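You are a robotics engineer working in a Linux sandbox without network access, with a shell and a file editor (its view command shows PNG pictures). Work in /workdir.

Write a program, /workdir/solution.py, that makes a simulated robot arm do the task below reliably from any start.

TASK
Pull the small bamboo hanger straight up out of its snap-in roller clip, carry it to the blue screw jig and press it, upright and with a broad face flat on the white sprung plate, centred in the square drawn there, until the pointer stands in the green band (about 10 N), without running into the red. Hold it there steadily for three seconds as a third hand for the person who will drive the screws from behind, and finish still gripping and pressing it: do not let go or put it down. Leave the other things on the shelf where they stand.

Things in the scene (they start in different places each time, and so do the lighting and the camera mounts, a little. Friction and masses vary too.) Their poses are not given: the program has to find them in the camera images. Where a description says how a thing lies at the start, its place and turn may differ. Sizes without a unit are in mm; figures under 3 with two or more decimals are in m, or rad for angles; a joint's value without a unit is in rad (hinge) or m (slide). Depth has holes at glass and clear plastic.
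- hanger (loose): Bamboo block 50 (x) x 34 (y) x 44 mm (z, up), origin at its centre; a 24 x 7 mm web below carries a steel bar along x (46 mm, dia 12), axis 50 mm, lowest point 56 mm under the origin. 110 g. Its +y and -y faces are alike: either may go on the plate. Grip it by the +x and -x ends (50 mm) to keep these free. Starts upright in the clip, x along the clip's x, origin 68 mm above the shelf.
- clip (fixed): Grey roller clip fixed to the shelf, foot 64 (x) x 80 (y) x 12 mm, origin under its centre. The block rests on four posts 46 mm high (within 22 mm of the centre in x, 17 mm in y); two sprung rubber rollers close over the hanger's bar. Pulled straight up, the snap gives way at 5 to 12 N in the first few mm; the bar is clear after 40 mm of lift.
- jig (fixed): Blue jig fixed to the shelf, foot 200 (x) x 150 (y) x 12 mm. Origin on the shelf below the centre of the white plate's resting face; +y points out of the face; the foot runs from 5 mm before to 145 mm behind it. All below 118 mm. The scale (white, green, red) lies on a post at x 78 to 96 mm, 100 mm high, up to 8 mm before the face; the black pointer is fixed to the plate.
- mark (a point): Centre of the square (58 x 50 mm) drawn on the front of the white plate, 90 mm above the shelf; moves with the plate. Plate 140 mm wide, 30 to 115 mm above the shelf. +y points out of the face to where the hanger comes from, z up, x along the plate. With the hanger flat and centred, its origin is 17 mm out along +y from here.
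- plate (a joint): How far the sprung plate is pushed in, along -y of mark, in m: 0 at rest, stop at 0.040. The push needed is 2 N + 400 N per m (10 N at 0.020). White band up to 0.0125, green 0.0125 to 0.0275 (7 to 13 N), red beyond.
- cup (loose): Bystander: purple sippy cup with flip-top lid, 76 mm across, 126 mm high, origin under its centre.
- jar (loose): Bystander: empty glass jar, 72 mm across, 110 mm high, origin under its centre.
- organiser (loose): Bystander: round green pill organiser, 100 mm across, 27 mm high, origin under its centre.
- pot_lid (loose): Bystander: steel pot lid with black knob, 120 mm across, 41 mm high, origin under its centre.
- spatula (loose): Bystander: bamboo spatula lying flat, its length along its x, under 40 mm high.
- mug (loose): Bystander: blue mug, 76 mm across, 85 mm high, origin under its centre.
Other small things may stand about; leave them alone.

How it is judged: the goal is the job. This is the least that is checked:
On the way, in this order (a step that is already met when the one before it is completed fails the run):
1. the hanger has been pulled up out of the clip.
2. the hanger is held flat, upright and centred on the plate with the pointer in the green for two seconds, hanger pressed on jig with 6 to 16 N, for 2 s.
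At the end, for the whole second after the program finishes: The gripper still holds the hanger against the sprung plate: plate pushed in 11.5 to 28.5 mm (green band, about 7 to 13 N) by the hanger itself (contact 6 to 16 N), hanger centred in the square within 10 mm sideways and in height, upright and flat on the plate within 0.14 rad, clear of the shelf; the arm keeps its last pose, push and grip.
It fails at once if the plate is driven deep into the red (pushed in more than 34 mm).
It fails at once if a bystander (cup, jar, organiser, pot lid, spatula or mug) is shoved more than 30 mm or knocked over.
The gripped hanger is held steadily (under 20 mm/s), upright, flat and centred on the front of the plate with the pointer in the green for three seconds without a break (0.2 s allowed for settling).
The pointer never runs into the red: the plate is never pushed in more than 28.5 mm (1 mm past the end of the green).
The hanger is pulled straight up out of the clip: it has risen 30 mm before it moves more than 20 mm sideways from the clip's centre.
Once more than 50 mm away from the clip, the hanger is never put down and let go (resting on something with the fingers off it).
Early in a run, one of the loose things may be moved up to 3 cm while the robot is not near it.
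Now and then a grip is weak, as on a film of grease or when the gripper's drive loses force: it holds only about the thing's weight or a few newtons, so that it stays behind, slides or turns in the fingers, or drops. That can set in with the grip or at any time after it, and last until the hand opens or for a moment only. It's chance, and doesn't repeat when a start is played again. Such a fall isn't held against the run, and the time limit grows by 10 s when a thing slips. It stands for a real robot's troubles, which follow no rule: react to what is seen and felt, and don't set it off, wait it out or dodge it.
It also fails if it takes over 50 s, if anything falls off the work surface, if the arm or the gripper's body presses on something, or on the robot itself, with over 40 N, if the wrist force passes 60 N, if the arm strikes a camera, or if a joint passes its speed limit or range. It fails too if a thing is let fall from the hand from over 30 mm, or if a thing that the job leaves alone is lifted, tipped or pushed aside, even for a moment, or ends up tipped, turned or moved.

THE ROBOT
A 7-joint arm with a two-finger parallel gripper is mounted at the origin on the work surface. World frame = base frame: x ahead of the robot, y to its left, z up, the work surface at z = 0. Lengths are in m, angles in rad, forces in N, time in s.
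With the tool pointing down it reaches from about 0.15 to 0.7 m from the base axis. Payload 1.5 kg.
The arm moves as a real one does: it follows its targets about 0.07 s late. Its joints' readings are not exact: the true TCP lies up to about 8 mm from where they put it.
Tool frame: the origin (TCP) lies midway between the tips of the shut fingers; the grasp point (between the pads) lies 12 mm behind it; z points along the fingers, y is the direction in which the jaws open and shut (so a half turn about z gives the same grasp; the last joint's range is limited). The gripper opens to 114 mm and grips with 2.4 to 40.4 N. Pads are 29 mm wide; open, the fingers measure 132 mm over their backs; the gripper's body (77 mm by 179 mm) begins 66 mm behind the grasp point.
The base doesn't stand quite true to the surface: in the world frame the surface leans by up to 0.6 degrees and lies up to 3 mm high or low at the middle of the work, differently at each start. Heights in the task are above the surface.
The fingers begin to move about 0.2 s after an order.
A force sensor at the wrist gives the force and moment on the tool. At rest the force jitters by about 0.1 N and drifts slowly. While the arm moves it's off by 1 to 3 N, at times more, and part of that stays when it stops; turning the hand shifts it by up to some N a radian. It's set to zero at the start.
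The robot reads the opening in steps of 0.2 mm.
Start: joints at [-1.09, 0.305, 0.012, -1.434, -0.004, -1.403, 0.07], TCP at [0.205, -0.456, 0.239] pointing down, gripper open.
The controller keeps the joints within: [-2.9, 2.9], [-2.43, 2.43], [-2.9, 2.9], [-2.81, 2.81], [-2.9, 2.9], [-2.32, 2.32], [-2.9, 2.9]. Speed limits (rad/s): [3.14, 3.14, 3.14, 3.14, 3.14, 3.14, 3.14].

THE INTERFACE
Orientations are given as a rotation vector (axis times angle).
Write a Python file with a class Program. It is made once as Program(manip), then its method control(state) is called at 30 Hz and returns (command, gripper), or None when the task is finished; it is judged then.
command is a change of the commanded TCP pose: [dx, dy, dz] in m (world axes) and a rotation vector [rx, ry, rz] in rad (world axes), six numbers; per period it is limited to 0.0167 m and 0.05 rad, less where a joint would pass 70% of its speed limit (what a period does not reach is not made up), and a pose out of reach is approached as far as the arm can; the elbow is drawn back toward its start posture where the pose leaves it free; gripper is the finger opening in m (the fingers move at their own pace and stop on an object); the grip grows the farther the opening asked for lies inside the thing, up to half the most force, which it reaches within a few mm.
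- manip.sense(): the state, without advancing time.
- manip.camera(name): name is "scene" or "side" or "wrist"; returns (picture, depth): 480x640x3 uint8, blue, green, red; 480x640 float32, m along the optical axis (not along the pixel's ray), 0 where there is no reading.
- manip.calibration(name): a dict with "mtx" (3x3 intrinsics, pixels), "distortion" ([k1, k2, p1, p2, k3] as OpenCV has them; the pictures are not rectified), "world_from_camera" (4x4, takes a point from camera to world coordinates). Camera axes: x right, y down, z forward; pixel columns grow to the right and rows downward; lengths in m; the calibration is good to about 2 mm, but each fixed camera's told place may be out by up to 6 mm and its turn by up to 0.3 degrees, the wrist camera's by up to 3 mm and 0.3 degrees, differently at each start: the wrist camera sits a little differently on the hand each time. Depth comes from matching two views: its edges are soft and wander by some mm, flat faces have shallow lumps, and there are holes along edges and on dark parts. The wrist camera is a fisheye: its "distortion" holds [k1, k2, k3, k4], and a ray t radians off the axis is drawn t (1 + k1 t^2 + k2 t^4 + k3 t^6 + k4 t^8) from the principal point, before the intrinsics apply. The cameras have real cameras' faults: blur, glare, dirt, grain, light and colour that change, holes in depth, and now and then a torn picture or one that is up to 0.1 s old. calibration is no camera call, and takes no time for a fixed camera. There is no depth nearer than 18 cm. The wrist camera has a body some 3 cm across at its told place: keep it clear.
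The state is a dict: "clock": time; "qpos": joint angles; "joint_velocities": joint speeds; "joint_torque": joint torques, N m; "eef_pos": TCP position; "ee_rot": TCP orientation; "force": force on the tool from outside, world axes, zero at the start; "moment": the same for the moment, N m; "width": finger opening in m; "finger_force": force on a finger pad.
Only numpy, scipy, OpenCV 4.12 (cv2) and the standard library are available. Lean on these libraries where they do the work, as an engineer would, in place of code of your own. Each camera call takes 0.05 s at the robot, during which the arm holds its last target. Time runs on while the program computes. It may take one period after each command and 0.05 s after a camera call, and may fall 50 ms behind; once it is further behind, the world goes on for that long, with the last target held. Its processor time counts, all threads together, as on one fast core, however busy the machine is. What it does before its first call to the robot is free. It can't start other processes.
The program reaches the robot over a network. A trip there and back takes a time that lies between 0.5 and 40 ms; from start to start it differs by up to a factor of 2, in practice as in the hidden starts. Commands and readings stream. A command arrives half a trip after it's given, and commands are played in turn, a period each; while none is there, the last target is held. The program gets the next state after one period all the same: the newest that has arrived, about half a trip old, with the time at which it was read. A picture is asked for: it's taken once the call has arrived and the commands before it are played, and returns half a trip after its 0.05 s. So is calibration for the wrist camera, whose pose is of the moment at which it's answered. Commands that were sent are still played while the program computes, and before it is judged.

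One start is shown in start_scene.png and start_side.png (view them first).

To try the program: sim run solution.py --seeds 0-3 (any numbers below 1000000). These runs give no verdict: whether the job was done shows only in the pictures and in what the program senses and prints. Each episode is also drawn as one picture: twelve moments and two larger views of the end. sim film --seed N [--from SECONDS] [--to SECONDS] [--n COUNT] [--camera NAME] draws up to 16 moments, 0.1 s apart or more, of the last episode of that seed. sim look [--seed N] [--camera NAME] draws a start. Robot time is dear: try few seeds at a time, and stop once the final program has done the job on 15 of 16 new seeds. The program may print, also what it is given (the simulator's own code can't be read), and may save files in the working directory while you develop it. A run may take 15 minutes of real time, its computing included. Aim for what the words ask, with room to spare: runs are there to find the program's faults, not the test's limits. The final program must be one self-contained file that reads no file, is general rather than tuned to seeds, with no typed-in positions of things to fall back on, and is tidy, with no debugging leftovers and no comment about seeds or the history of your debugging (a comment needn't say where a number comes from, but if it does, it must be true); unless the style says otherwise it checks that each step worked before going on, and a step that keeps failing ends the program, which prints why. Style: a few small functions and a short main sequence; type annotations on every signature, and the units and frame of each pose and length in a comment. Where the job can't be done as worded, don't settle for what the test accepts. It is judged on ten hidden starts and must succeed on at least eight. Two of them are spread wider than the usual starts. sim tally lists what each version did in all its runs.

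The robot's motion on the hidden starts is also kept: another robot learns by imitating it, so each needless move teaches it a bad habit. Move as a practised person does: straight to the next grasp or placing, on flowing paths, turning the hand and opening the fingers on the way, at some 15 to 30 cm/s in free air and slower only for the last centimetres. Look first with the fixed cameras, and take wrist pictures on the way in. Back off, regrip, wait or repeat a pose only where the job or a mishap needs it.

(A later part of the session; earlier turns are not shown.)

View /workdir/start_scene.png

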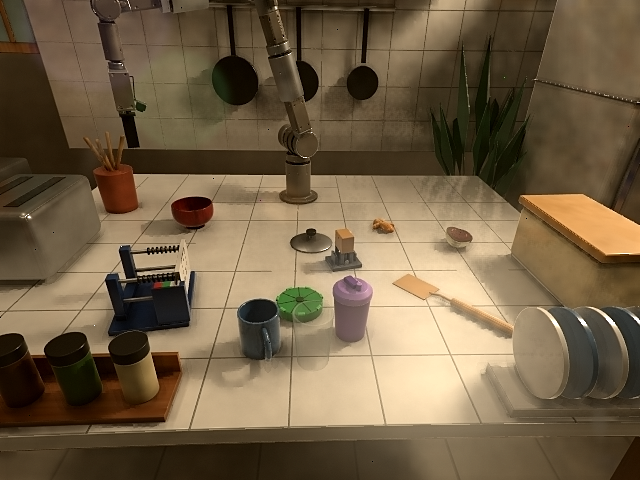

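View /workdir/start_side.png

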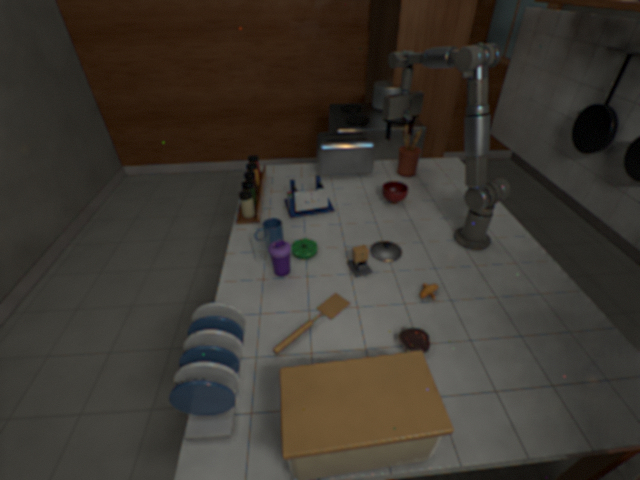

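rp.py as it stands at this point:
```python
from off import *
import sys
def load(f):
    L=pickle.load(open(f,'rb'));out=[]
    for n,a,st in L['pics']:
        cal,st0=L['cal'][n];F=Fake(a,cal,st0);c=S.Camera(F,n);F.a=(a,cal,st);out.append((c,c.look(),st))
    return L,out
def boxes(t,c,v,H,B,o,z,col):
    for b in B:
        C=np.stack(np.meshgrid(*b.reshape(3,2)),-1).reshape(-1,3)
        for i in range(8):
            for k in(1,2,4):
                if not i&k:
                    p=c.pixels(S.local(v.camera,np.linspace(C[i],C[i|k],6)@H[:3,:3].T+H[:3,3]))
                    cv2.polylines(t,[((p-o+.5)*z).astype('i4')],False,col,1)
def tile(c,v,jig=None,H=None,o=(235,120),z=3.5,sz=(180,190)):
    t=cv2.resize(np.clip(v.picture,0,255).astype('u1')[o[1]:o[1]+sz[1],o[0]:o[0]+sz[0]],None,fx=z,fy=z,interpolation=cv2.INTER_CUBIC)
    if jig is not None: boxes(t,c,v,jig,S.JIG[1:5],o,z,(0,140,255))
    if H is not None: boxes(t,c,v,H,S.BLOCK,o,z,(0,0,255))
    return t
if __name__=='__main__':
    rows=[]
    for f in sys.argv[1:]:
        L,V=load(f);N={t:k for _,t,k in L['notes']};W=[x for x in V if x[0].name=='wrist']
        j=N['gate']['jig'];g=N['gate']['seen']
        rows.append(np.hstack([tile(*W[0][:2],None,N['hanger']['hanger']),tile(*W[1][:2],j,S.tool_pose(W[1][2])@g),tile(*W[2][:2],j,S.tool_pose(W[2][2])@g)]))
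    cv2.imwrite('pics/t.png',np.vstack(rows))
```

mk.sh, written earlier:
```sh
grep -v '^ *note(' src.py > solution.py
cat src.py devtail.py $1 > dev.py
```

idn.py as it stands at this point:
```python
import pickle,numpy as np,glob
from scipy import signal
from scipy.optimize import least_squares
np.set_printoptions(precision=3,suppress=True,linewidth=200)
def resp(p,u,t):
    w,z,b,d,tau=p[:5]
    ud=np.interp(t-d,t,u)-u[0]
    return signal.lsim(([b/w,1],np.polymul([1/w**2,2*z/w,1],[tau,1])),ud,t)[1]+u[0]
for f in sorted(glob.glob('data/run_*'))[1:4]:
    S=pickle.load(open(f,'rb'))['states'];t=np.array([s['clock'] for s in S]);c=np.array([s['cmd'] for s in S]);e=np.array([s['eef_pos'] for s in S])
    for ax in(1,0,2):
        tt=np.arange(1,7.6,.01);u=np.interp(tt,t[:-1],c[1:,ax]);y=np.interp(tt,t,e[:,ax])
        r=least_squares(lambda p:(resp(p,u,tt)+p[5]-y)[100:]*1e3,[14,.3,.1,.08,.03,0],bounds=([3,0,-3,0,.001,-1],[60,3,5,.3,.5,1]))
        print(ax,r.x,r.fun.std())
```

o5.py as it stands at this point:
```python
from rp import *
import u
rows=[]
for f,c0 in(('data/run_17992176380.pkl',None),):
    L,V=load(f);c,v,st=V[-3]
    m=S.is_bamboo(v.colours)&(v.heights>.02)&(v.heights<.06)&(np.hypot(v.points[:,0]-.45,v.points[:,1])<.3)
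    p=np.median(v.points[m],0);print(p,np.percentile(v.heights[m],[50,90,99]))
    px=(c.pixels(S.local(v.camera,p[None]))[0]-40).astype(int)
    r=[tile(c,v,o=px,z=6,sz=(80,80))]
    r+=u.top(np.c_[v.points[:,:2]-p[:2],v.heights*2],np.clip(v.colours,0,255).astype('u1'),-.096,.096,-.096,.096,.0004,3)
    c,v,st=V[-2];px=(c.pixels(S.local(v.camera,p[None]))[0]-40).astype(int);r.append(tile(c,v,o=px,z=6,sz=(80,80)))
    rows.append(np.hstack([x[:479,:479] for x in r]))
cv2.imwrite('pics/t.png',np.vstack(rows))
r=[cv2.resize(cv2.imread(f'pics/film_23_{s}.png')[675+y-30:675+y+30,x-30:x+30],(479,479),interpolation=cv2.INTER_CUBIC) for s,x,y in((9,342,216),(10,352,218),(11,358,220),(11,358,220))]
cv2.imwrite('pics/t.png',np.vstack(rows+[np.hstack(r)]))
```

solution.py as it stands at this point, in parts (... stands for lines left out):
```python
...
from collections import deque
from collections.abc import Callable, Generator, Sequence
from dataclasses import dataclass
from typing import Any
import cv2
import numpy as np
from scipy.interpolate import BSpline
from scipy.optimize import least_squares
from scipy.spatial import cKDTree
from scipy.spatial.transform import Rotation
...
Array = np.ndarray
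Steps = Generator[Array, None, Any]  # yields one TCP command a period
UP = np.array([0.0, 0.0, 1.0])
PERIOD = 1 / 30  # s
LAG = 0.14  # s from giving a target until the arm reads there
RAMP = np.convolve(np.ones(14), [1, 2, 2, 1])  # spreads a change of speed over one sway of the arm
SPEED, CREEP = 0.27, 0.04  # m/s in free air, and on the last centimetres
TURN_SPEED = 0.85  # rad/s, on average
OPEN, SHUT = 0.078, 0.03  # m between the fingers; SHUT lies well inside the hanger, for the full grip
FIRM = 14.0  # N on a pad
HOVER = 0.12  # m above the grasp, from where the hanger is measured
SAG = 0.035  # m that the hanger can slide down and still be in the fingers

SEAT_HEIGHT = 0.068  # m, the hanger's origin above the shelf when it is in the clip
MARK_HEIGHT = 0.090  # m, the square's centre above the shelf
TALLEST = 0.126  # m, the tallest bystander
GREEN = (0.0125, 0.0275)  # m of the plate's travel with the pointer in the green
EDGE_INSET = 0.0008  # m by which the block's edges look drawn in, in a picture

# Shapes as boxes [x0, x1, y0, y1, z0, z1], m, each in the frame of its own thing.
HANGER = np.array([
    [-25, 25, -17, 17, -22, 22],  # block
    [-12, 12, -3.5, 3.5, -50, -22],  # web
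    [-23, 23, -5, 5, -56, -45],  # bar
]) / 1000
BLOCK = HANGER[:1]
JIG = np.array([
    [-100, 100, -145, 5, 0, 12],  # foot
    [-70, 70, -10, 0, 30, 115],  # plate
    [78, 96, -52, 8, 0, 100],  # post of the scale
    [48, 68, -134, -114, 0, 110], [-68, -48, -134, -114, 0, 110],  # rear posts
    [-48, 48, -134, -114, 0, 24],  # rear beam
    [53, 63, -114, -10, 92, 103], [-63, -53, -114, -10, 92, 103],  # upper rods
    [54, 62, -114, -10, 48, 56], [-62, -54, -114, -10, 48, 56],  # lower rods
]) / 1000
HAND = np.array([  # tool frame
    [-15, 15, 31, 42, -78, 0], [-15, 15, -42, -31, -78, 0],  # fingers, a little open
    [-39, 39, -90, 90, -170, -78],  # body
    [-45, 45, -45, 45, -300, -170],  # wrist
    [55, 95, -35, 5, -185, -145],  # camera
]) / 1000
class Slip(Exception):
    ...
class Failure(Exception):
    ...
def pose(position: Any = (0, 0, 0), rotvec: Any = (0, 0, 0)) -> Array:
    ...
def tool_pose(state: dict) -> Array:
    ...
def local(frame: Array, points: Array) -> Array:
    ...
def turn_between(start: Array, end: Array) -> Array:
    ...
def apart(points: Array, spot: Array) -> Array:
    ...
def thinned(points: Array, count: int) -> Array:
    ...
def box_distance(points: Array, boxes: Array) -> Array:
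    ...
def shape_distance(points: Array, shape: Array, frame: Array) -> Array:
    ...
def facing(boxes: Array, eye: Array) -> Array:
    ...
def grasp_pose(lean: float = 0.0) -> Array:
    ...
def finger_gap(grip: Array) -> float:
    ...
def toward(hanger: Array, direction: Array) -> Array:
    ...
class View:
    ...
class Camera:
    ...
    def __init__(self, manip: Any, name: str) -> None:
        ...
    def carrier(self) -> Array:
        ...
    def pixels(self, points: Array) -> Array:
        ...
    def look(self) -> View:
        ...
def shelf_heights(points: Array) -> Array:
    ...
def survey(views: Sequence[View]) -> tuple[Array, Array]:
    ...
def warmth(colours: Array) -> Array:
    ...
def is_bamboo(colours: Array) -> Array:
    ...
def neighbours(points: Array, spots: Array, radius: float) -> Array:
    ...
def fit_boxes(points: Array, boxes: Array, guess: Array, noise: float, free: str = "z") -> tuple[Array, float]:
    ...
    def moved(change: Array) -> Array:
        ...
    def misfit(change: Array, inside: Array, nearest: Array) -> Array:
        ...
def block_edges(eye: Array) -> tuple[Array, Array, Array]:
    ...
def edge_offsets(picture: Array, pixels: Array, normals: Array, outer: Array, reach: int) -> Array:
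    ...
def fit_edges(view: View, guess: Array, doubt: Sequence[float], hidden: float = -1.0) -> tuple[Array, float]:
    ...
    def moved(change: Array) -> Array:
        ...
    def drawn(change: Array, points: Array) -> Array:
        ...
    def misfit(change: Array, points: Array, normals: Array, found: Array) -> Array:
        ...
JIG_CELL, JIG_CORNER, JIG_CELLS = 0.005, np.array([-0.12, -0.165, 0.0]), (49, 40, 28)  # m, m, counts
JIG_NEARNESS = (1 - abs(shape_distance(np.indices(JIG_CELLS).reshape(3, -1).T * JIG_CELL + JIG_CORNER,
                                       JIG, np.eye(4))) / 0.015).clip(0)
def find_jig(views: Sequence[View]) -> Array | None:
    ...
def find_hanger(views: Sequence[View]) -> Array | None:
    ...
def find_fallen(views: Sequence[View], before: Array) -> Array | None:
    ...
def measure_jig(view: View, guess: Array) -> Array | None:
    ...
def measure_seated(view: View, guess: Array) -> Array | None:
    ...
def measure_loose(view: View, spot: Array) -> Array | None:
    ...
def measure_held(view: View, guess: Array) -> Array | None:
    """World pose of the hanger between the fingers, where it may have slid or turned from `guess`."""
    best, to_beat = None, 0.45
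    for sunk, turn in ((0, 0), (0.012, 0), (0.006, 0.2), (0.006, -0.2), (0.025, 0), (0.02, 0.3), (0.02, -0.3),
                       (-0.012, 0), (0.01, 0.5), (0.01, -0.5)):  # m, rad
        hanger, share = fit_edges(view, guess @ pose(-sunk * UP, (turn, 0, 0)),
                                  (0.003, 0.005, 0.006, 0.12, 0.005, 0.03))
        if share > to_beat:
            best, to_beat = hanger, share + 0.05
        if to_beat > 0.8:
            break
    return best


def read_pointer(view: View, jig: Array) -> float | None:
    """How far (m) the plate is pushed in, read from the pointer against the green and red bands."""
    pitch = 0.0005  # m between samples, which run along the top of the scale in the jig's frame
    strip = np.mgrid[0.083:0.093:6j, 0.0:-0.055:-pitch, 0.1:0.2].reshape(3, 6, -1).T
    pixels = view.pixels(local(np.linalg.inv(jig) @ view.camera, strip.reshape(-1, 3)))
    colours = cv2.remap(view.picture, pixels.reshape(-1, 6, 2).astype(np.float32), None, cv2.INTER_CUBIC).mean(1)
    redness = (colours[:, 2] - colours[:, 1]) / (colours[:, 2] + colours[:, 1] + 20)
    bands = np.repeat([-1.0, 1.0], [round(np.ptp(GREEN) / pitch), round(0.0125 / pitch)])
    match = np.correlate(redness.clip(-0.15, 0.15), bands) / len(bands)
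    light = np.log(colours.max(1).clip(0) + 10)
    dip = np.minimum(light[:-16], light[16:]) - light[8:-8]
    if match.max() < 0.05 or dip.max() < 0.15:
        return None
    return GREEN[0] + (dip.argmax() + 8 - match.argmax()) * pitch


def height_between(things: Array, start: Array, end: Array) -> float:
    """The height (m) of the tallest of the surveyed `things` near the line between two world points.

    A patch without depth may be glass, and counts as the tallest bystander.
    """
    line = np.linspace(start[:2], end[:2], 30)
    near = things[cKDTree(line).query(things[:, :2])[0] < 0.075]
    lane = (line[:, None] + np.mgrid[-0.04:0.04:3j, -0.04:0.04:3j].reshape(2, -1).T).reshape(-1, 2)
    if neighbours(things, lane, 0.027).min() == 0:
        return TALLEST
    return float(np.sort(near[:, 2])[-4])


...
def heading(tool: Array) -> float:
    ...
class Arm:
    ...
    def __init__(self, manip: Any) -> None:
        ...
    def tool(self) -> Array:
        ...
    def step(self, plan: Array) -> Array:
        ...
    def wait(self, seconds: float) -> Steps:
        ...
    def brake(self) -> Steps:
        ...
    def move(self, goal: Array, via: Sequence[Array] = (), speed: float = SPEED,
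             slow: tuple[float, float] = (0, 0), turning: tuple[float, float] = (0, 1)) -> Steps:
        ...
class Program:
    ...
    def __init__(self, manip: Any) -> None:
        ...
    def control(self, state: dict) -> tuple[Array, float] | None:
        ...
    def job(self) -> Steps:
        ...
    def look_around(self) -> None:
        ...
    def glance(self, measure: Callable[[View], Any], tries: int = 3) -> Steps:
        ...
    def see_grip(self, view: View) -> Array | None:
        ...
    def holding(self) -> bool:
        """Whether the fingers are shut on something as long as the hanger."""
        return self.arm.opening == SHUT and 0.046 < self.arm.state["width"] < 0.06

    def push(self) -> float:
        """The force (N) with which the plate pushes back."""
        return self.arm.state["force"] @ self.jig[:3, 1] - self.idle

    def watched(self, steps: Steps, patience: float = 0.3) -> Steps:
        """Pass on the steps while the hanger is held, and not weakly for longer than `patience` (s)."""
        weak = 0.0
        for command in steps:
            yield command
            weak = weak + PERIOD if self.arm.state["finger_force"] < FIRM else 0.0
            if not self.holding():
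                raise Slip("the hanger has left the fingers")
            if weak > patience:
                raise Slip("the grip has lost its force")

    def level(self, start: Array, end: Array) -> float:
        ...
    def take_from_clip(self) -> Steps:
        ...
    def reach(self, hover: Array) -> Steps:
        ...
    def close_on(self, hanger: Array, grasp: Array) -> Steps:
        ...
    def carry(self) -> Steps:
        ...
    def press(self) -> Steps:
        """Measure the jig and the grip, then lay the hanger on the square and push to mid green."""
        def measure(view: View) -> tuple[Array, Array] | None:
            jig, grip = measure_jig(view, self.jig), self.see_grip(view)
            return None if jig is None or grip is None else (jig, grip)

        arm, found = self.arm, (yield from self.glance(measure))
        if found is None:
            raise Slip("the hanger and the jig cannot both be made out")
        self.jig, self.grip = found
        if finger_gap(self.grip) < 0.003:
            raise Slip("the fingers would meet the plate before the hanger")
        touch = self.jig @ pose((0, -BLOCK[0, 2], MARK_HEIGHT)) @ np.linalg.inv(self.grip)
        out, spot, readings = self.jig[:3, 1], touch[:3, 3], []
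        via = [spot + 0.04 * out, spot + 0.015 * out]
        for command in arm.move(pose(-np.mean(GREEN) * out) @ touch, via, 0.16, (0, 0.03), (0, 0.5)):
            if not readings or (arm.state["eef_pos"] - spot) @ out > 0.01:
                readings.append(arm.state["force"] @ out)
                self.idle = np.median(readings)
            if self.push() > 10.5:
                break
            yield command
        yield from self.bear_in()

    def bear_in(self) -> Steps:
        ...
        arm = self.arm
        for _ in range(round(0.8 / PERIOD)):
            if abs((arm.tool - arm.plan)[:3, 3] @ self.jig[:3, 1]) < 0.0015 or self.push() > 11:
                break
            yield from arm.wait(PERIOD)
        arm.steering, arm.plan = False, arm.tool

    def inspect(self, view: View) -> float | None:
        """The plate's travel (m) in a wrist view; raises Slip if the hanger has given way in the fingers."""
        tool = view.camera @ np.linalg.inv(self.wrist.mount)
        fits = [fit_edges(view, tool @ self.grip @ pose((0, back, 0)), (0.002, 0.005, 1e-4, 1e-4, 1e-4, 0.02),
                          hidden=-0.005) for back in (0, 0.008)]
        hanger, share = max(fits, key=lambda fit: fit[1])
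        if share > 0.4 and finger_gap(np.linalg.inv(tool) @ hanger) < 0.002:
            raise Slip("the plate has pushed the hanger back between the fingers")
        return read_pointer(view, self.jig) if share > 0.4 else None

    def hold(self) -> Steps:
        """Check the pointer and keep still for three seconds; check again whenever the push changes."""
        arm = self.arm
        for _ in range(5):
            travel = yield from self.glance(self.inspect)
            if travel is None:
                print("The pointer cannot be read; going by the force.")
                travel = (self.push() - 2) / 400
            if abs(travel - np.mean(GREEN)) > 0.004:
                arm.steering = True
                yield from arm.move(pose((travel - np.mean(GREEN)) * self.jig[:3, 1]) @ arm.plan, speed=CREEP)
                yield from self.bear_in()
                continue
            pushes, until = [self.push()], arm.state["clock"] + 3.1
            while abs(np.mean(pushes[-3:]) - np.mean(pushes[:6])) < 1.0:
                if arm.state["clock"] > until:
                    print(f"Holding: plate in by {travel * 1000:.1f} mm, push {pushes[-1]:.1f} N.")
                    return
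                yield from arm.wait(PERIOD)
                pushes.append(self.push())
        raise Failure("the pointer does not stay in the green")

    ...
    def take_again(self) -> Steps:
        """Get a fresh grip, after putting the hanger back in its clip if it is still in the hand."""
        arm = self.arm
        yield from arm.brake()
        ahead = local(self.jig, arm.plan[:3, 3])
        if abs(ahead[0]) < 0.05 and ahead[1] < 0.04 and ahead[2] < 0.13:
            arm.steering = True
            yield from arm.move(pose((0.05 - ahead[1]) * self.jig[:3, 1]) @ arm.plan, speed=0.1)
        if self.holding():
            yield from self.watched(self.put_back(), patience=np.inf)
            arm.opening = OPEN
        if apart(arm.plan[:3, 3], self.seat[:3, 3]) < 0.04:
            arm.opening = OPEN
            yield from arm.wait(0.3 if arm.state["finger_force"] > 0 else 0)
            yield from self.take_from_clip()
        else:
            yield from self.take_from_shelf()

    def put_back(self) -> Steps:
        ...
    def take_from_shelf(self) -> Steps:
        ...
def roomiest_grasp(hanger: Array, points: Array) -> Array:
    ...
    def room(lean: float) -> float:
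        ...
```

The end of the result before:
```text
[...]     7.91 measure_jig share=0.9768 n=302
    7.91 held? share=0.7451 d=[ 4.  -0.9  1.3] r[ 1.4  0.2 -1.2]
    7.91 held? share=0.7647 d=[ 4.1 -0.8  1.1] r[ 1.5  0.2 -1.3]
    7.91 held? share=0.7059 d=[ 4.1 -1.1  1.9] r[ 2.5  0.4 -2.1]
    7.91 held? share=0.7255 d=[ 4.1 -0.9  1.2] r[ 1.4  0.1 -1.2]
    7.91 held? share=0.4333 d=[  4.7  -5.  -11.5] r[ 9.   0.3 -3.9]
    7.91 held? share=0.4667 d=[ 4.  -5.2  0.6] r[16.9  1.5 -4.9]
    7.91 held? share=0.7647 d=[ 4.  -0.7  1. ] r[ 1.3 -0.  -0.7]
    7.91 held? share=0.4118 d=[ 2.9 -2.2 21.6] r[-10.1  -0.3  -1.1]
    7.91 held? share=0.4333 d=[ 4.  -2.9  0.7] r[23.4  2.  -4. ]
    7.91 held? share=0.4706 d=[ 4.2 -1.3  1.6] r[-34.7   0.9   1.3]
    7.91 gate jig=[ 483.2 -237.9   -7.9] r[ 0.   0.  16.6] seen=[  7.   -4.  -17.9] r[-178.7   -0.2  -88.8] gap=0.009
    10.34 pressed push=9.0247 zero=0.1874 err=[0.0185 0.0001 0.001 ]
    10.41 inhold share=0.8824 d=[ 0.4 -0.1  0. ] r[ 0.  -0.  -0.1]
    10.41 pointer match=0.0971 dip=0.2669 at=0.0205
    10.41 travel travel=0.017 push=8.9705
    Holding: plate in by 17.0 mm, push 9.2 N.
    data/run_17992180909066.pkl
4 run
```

```bash
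cd /workdir; python3 - <<'E'
s=open('src.py').read()
a=s.index("    light = np.log");b=s.index("def height_between")
s=s[:a]+'''    light = np.log(colours.max(1).clip(0) + 10)
    travels = GREEN[0] + (np.arange(8, len(light) - 8) - match.argmax()) * pitch
    dip = (np.minimum(light[:-16], light[16:]) - light[8:-8]) * (travels < 0.036)
    note("pointer", match=match.max(), dip=dip.max(), at=match.argmax() * pitch)
    return travels[dip.argmax()] if match.max() > 0.05 and dip.max() > 0.15 else None


'''+s[b:]
s=s.replace("if to_beat > 0.8:","if to_beat > 0.77:")
open('src.py','w').write(s)
E
sh mk.sh; cat > o6.py <<'E'
from rp import *
strips=[]
for f in sorted(glob.glob('data/run_*')):
    L,V=load(f);N={t:k for _,t,k in L['notes']}
    if 'gate' not in N: continue
    j=N['gate']['jig']
    for c,v,st in V[4:]:
        if c.name!='wrist' or st['eef_pos'][2]>.09: continue
        g=np.mgrid[.07:.105:.00025,.015:-.06:-.00025];p=np.stack([g[0],g[1],g[0]*0+.1],-1).reshape(-1,3)
        px=c.pixels(S.local(v.camera,p@j[:3,:3].T+j[:3,3])).reshape(*g.shape[1:],2).astype('f4')
        t=np.clip(cv2.remap(v.picture,px,None,cv2.INTER_CUBIC),0,255).astype('u1');r=S.read_pointer(v,j)
        cv2.putText(t,'%s'%(r if r is None else round(r*1e3,1)),(5,15),0,.5,(0,255,255),2)
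        strips.append(t)
strips=strips[-36:]
strips+=[strips[0]*0]*(-len(strips)%6)
cv2.imwrite('pics/t.png',np.vstack([np.hstack(strips[i:i+6]) for i in range(0,len(strips),6)]))
E
python3 o6.py
```

View /workdir/pics/t.png

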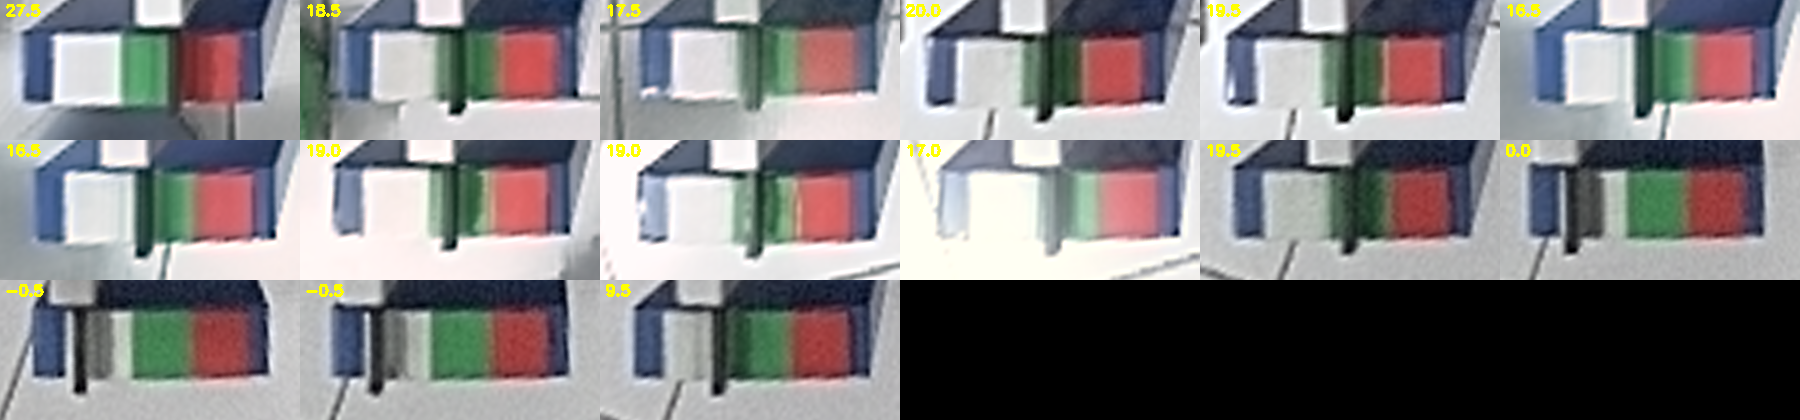

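```bash
cd /workdir; python3 - <<'E'
s=open('src.py').read()
a=s.index("        out, spot, readings");b=s.index("    def inspect")
s=s[:a]+'''        out, spot = self.jig[:3, 1], touch[:3, 3]
        readings = [arm.state["force"] @ out]
        via = [spot + 0.04 * out, spot + 0.015 * out]
        for command in self.bear_in(arm.move(pose(-TRAVEL * out) @ touch, via, 0.16, (0, 0.03), (0, 0.5))):
            if (arm.state["eef_pos"] - spot) @ out > 0.01:
                readings.append(arm.state["force"] @ out)
            self.idle = np.median(readings)
            yield command
        note("pressed", push=self.push(), zero=self.idle, err=local(touch, arm.state["eef_pos"]))

    def bear_in(self, steps: Steps) -> Steps:
        """Pass on a move at the plate and let the trim make up for the arm's give; stop short of the red."""
        arm, limit = self.arm, max(11.0, self.push() + 1.5)  # N
        arm.steering = True
        for command in steps:
            yield command
            if self.push() > limit:
                break
        for _ in range(round(0.8 / PERIOD)):
            if abs((arm.tool - arm.plan)[:3, 3] @ self.jig[:3, 1]) < 0.002 or self.push() > limit:
                break
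            yield from arm.wait(PERIOD)
        arm.steering, arm.plan = False, arm.tool

'''+s[b:]
s=s.replace('''        return read_pointer(view, self.jig) if share > 0.4 else None
''','''        travel = read_pointer(view, self.jig)
        return travel if share > 0.4 and travel is not None and abs(travel - self.felt()) < 0.009 else None
''')
s=s.replace('''                travel = (self.push() - 2) / 400
''','''                travel = self.felt()
''')
s=s.replace('''                arm.steering = True
                yield from arm.move(pose((travel - np.mean(GREEN)) * self.jig[:3, 1]) @ arm.plan, speed=CREEP)
                yield from self.bear_in()
''','''                goal = pose((travel - np.mean(GREEN)) * self.jig[:3, 1]) @ arm.tool
                yield from self.bear_in(arm.move(goal, speed=CREEP))
''')
s=s.replace('''    def watched(''','''    def felt(self) -> float:
        """The plate's travel (m) as its spring tells it: 2 N and 400 N per m."""
        return max(self.push() - 2, 0) / 400

    def watched(''')
s=s.replace("EDGE_INSET = ","TRAVEL = 0.021  # m that the plate is pushed: mid green, once the arm has given a little\nEDGE_INSET = ",1)
s=s.replace('''        out, spot = self.jig[:3, 1], touch[:3, 3]
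        readings = [arm.state["force"] @ out]
''','''        out, spot = self.jig[:3, 1], touch[:3, 3]
        self.idle = arm.state["force"] @ out
        readings = [self.idle]
''')
open('src.py','w').write(s)
E
cat > emu.py <<'E'

_P2=Program
class Program(_P2):
    t0=None;done=False;o=None;tl=0
    def control(s,st):
        real=st['finger_force']
        if s.o is not None and st['width']>.046: st=dict(st,finger_force=20.)
        r=super().control(st)
        if r is None: return r
        t=st['clock']
        if s.t0 is None and real>14:
            rng=np.random.default_rng(int(s.seat[0,3]*1e6));s.t0=t+rng.uniform(*_WHEN)
        if s.t0 and t>s.t0 and not s.done:
            if r[1]!=SHUT or st['width']<.046: s.done=True;s.o=None;note('EMU end');return r
            if s.o is None: s.o=st['width']+_START;s.tl=t+.1;note('EMU start')
            if t>s.tl+.3: s.tl=t;s.o+=(real-_F)/60e3;note('EMU',f=real) if abs(real-_F)>.4 else 0
            return r[0],s.o
        return r
E
(cat emu.py; echo "_WHEN=(2.0,2.5);_F=1.5;_START=0.") > e1.py; sh mk.sh e1.py; sim run dev.py --seeds 16-17 | grep -v -e drawn -e 'held?' -e find_ -e measure_jig
```

```text
seed 16: ran (15.1 s, 0.4 s of it while the program computed)
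  peaks (forces smoothed over 0.04 s; joint_speed as a share of its limit): {'wrist_N': 10.8, 'joint_speed': 0.33}
  printed:
    0.02 coarse jig=[ 4.742e+02 -7.920e+01  3.000e-01] r[0.  0.  8.6] hanger=[548.3 221.1  66.1] r[  0.    0.  -11.6]
    3.88 seated share=0.7451 height=0.0907 rough=[542.  223.7  69.8] r[  0.    0.  170.1]
    3.88 hanger hanger=[542.7 226.6  69.8] r[-0.   0.  -9.4]
    5.53 gripped grip=[  8.4   0.  -17.1] r[-180.     0.   -89.7] w=0.0499
    5.53 carry top=[0.5437 0.2325 0.1428] gate=[461.7   3.2 113.8] r[180.   -0.  -81.1]
    7.59 gate jig=[470.3 -79.5   3.3] r[0.  0.  9.9] seen=[  6.3  -1.4 -16.6] r[-180.    -0.2  -89.9] gap=0.0088
    7.70 EMU start
    8.13 EMU f=9.7619
    8.47 EMU f=5.029
    8.80 EMU f=3.5036
    9.13 EMU f=2.0384
    9.43 pressed push=6.2061 zero=0.0065 err=[ 0.0195 -0.0017 -0.0006]
    9.47 EMU f=3.1551
    9.50 inhold share=0.3529 d=[-1.6 -3.4  0. ] r[ 0.  -0.   1.5]
    9.50 pointer match=0.1188 dip=0.3952 at=0.018
    9.64 inhold share=0.6471 d=[-1.4 -7.4  0. ] r[0.  0.  2.2]
    9.64 pointer match=0.118 dip=0.3701 at=0.018
    9.64 travel travel=0.01 push=6.36
    9.79 EMU f=3.2013
    10.12 EMU f=3.6046
    10.46 EMU f=4.5025
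    10.66 inhold share=0.4118 d=[-3.1  1.8  0. ] r[0.  0.  2.7]
    10.66 pointer match=0.0904 dip=0.411 at=0.018
    10.66 travel travel=0.0185 push=9.6765
    10.88 EMU f=4.7363
    11.21 EMU f=4.7951
    11.54 EMU f=4.8285
    11.88 EMU f=4.8836
    12.21 EMU f=4.9168
    12.54 EMU f=4.9436
    12.88 EMU f=4.9719
    13.21 EMU f=4.9886
    13.54 EMU f=5.0033
    Holding: plate in by 18.5 mm, push 10.0 N.
    data/run_17992181996587.pkl
seed 17: ran (14.42 s, 0.29 s of it while the program computed)
  peaks (forces smoothed over 0.04 s; joint_speed as a share of its limit): {'wrist_N': 9.99, 'joint_speed': 0.36}
  printed:
    0.01 coarse jig=[ 513.3 -202.7    0. ] r[0.  0.  4.8] hanger=[417.3 102.4  67.3] r[  0.    0.  -10.5]
    3.16 seated share=0.7843 height=0.0908 rough=[413.3 105.9  68.9] r[  0.    0.  169.5]
    3.16 hanger hanger=[412.5 108.8  68.9] r[-0.  -0.  -6.6]
    4.83 gripped grip=[  4.5   0.  -16.6] r[-179.9    0.   -90.1] w=0.0503
    4.83 carry top=[0.4132 0.1148 0.1419] gate=[ 506.6 -123.5  105.3] r[ 1.80e+02 -1.00e-01 -8.53e+01]
    6.93 gate jig=[ 511.7 -196.5   -2.8] r[0.  0.  5.7] seen=[  4.7  -1.3 -17.1] r[ 1.788e+02 -1.000e-01 -8.830e+01] gap=0.0065
    7.13 EMU start
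    7.57 EMU f=9.7434
    7.90 EMU f=5.0207
    8.23 EMU f=2.8733
    8.57 EMU f=4.4756
    8.90 EMU f=4.9951
    9.23 EMU f=5.1947
    9.37 pressed push=9.4689 zero=0.5648 err=[ 0.0191 -0.0004 -0.0001]
    9.43 inhold share=0.9412 d=[-0.2  0.1  0. ] r[0.  0.  0.2]
    9.43 pointer match=0.1357 dip=0.4892 at=0.018
    9.43 travel travel=0.0185 push=9.3047
    9.57 EMU f=4.8423
    9.90 EMU f=4.9696
    9.93 inhold share=1.0 d=[-0.1  3.6  0. ] r[-0.  -0.   0.4]
    9.93 pointer match=0.1321 dip=0.6589 at=0.018
    9.93 travel travel=0.016 push=8.3328
    10.23 EMU f=4.7298
    10.57 EMU f=4.4205
    10.90 EMU f=4.5788
    11.23 EMU f=4.2976
    11.57 EMU f=4.2634
    11.90 EMU f=4.2767
    12.23 EMU f=4.2758
    12.57 EMU f=4.2725
    12.90 EMU f=4.2962
    Holding: plate in by 16.0 mm, push 8.2 N.
    data/run_17992181963966.pkl
2 run
```

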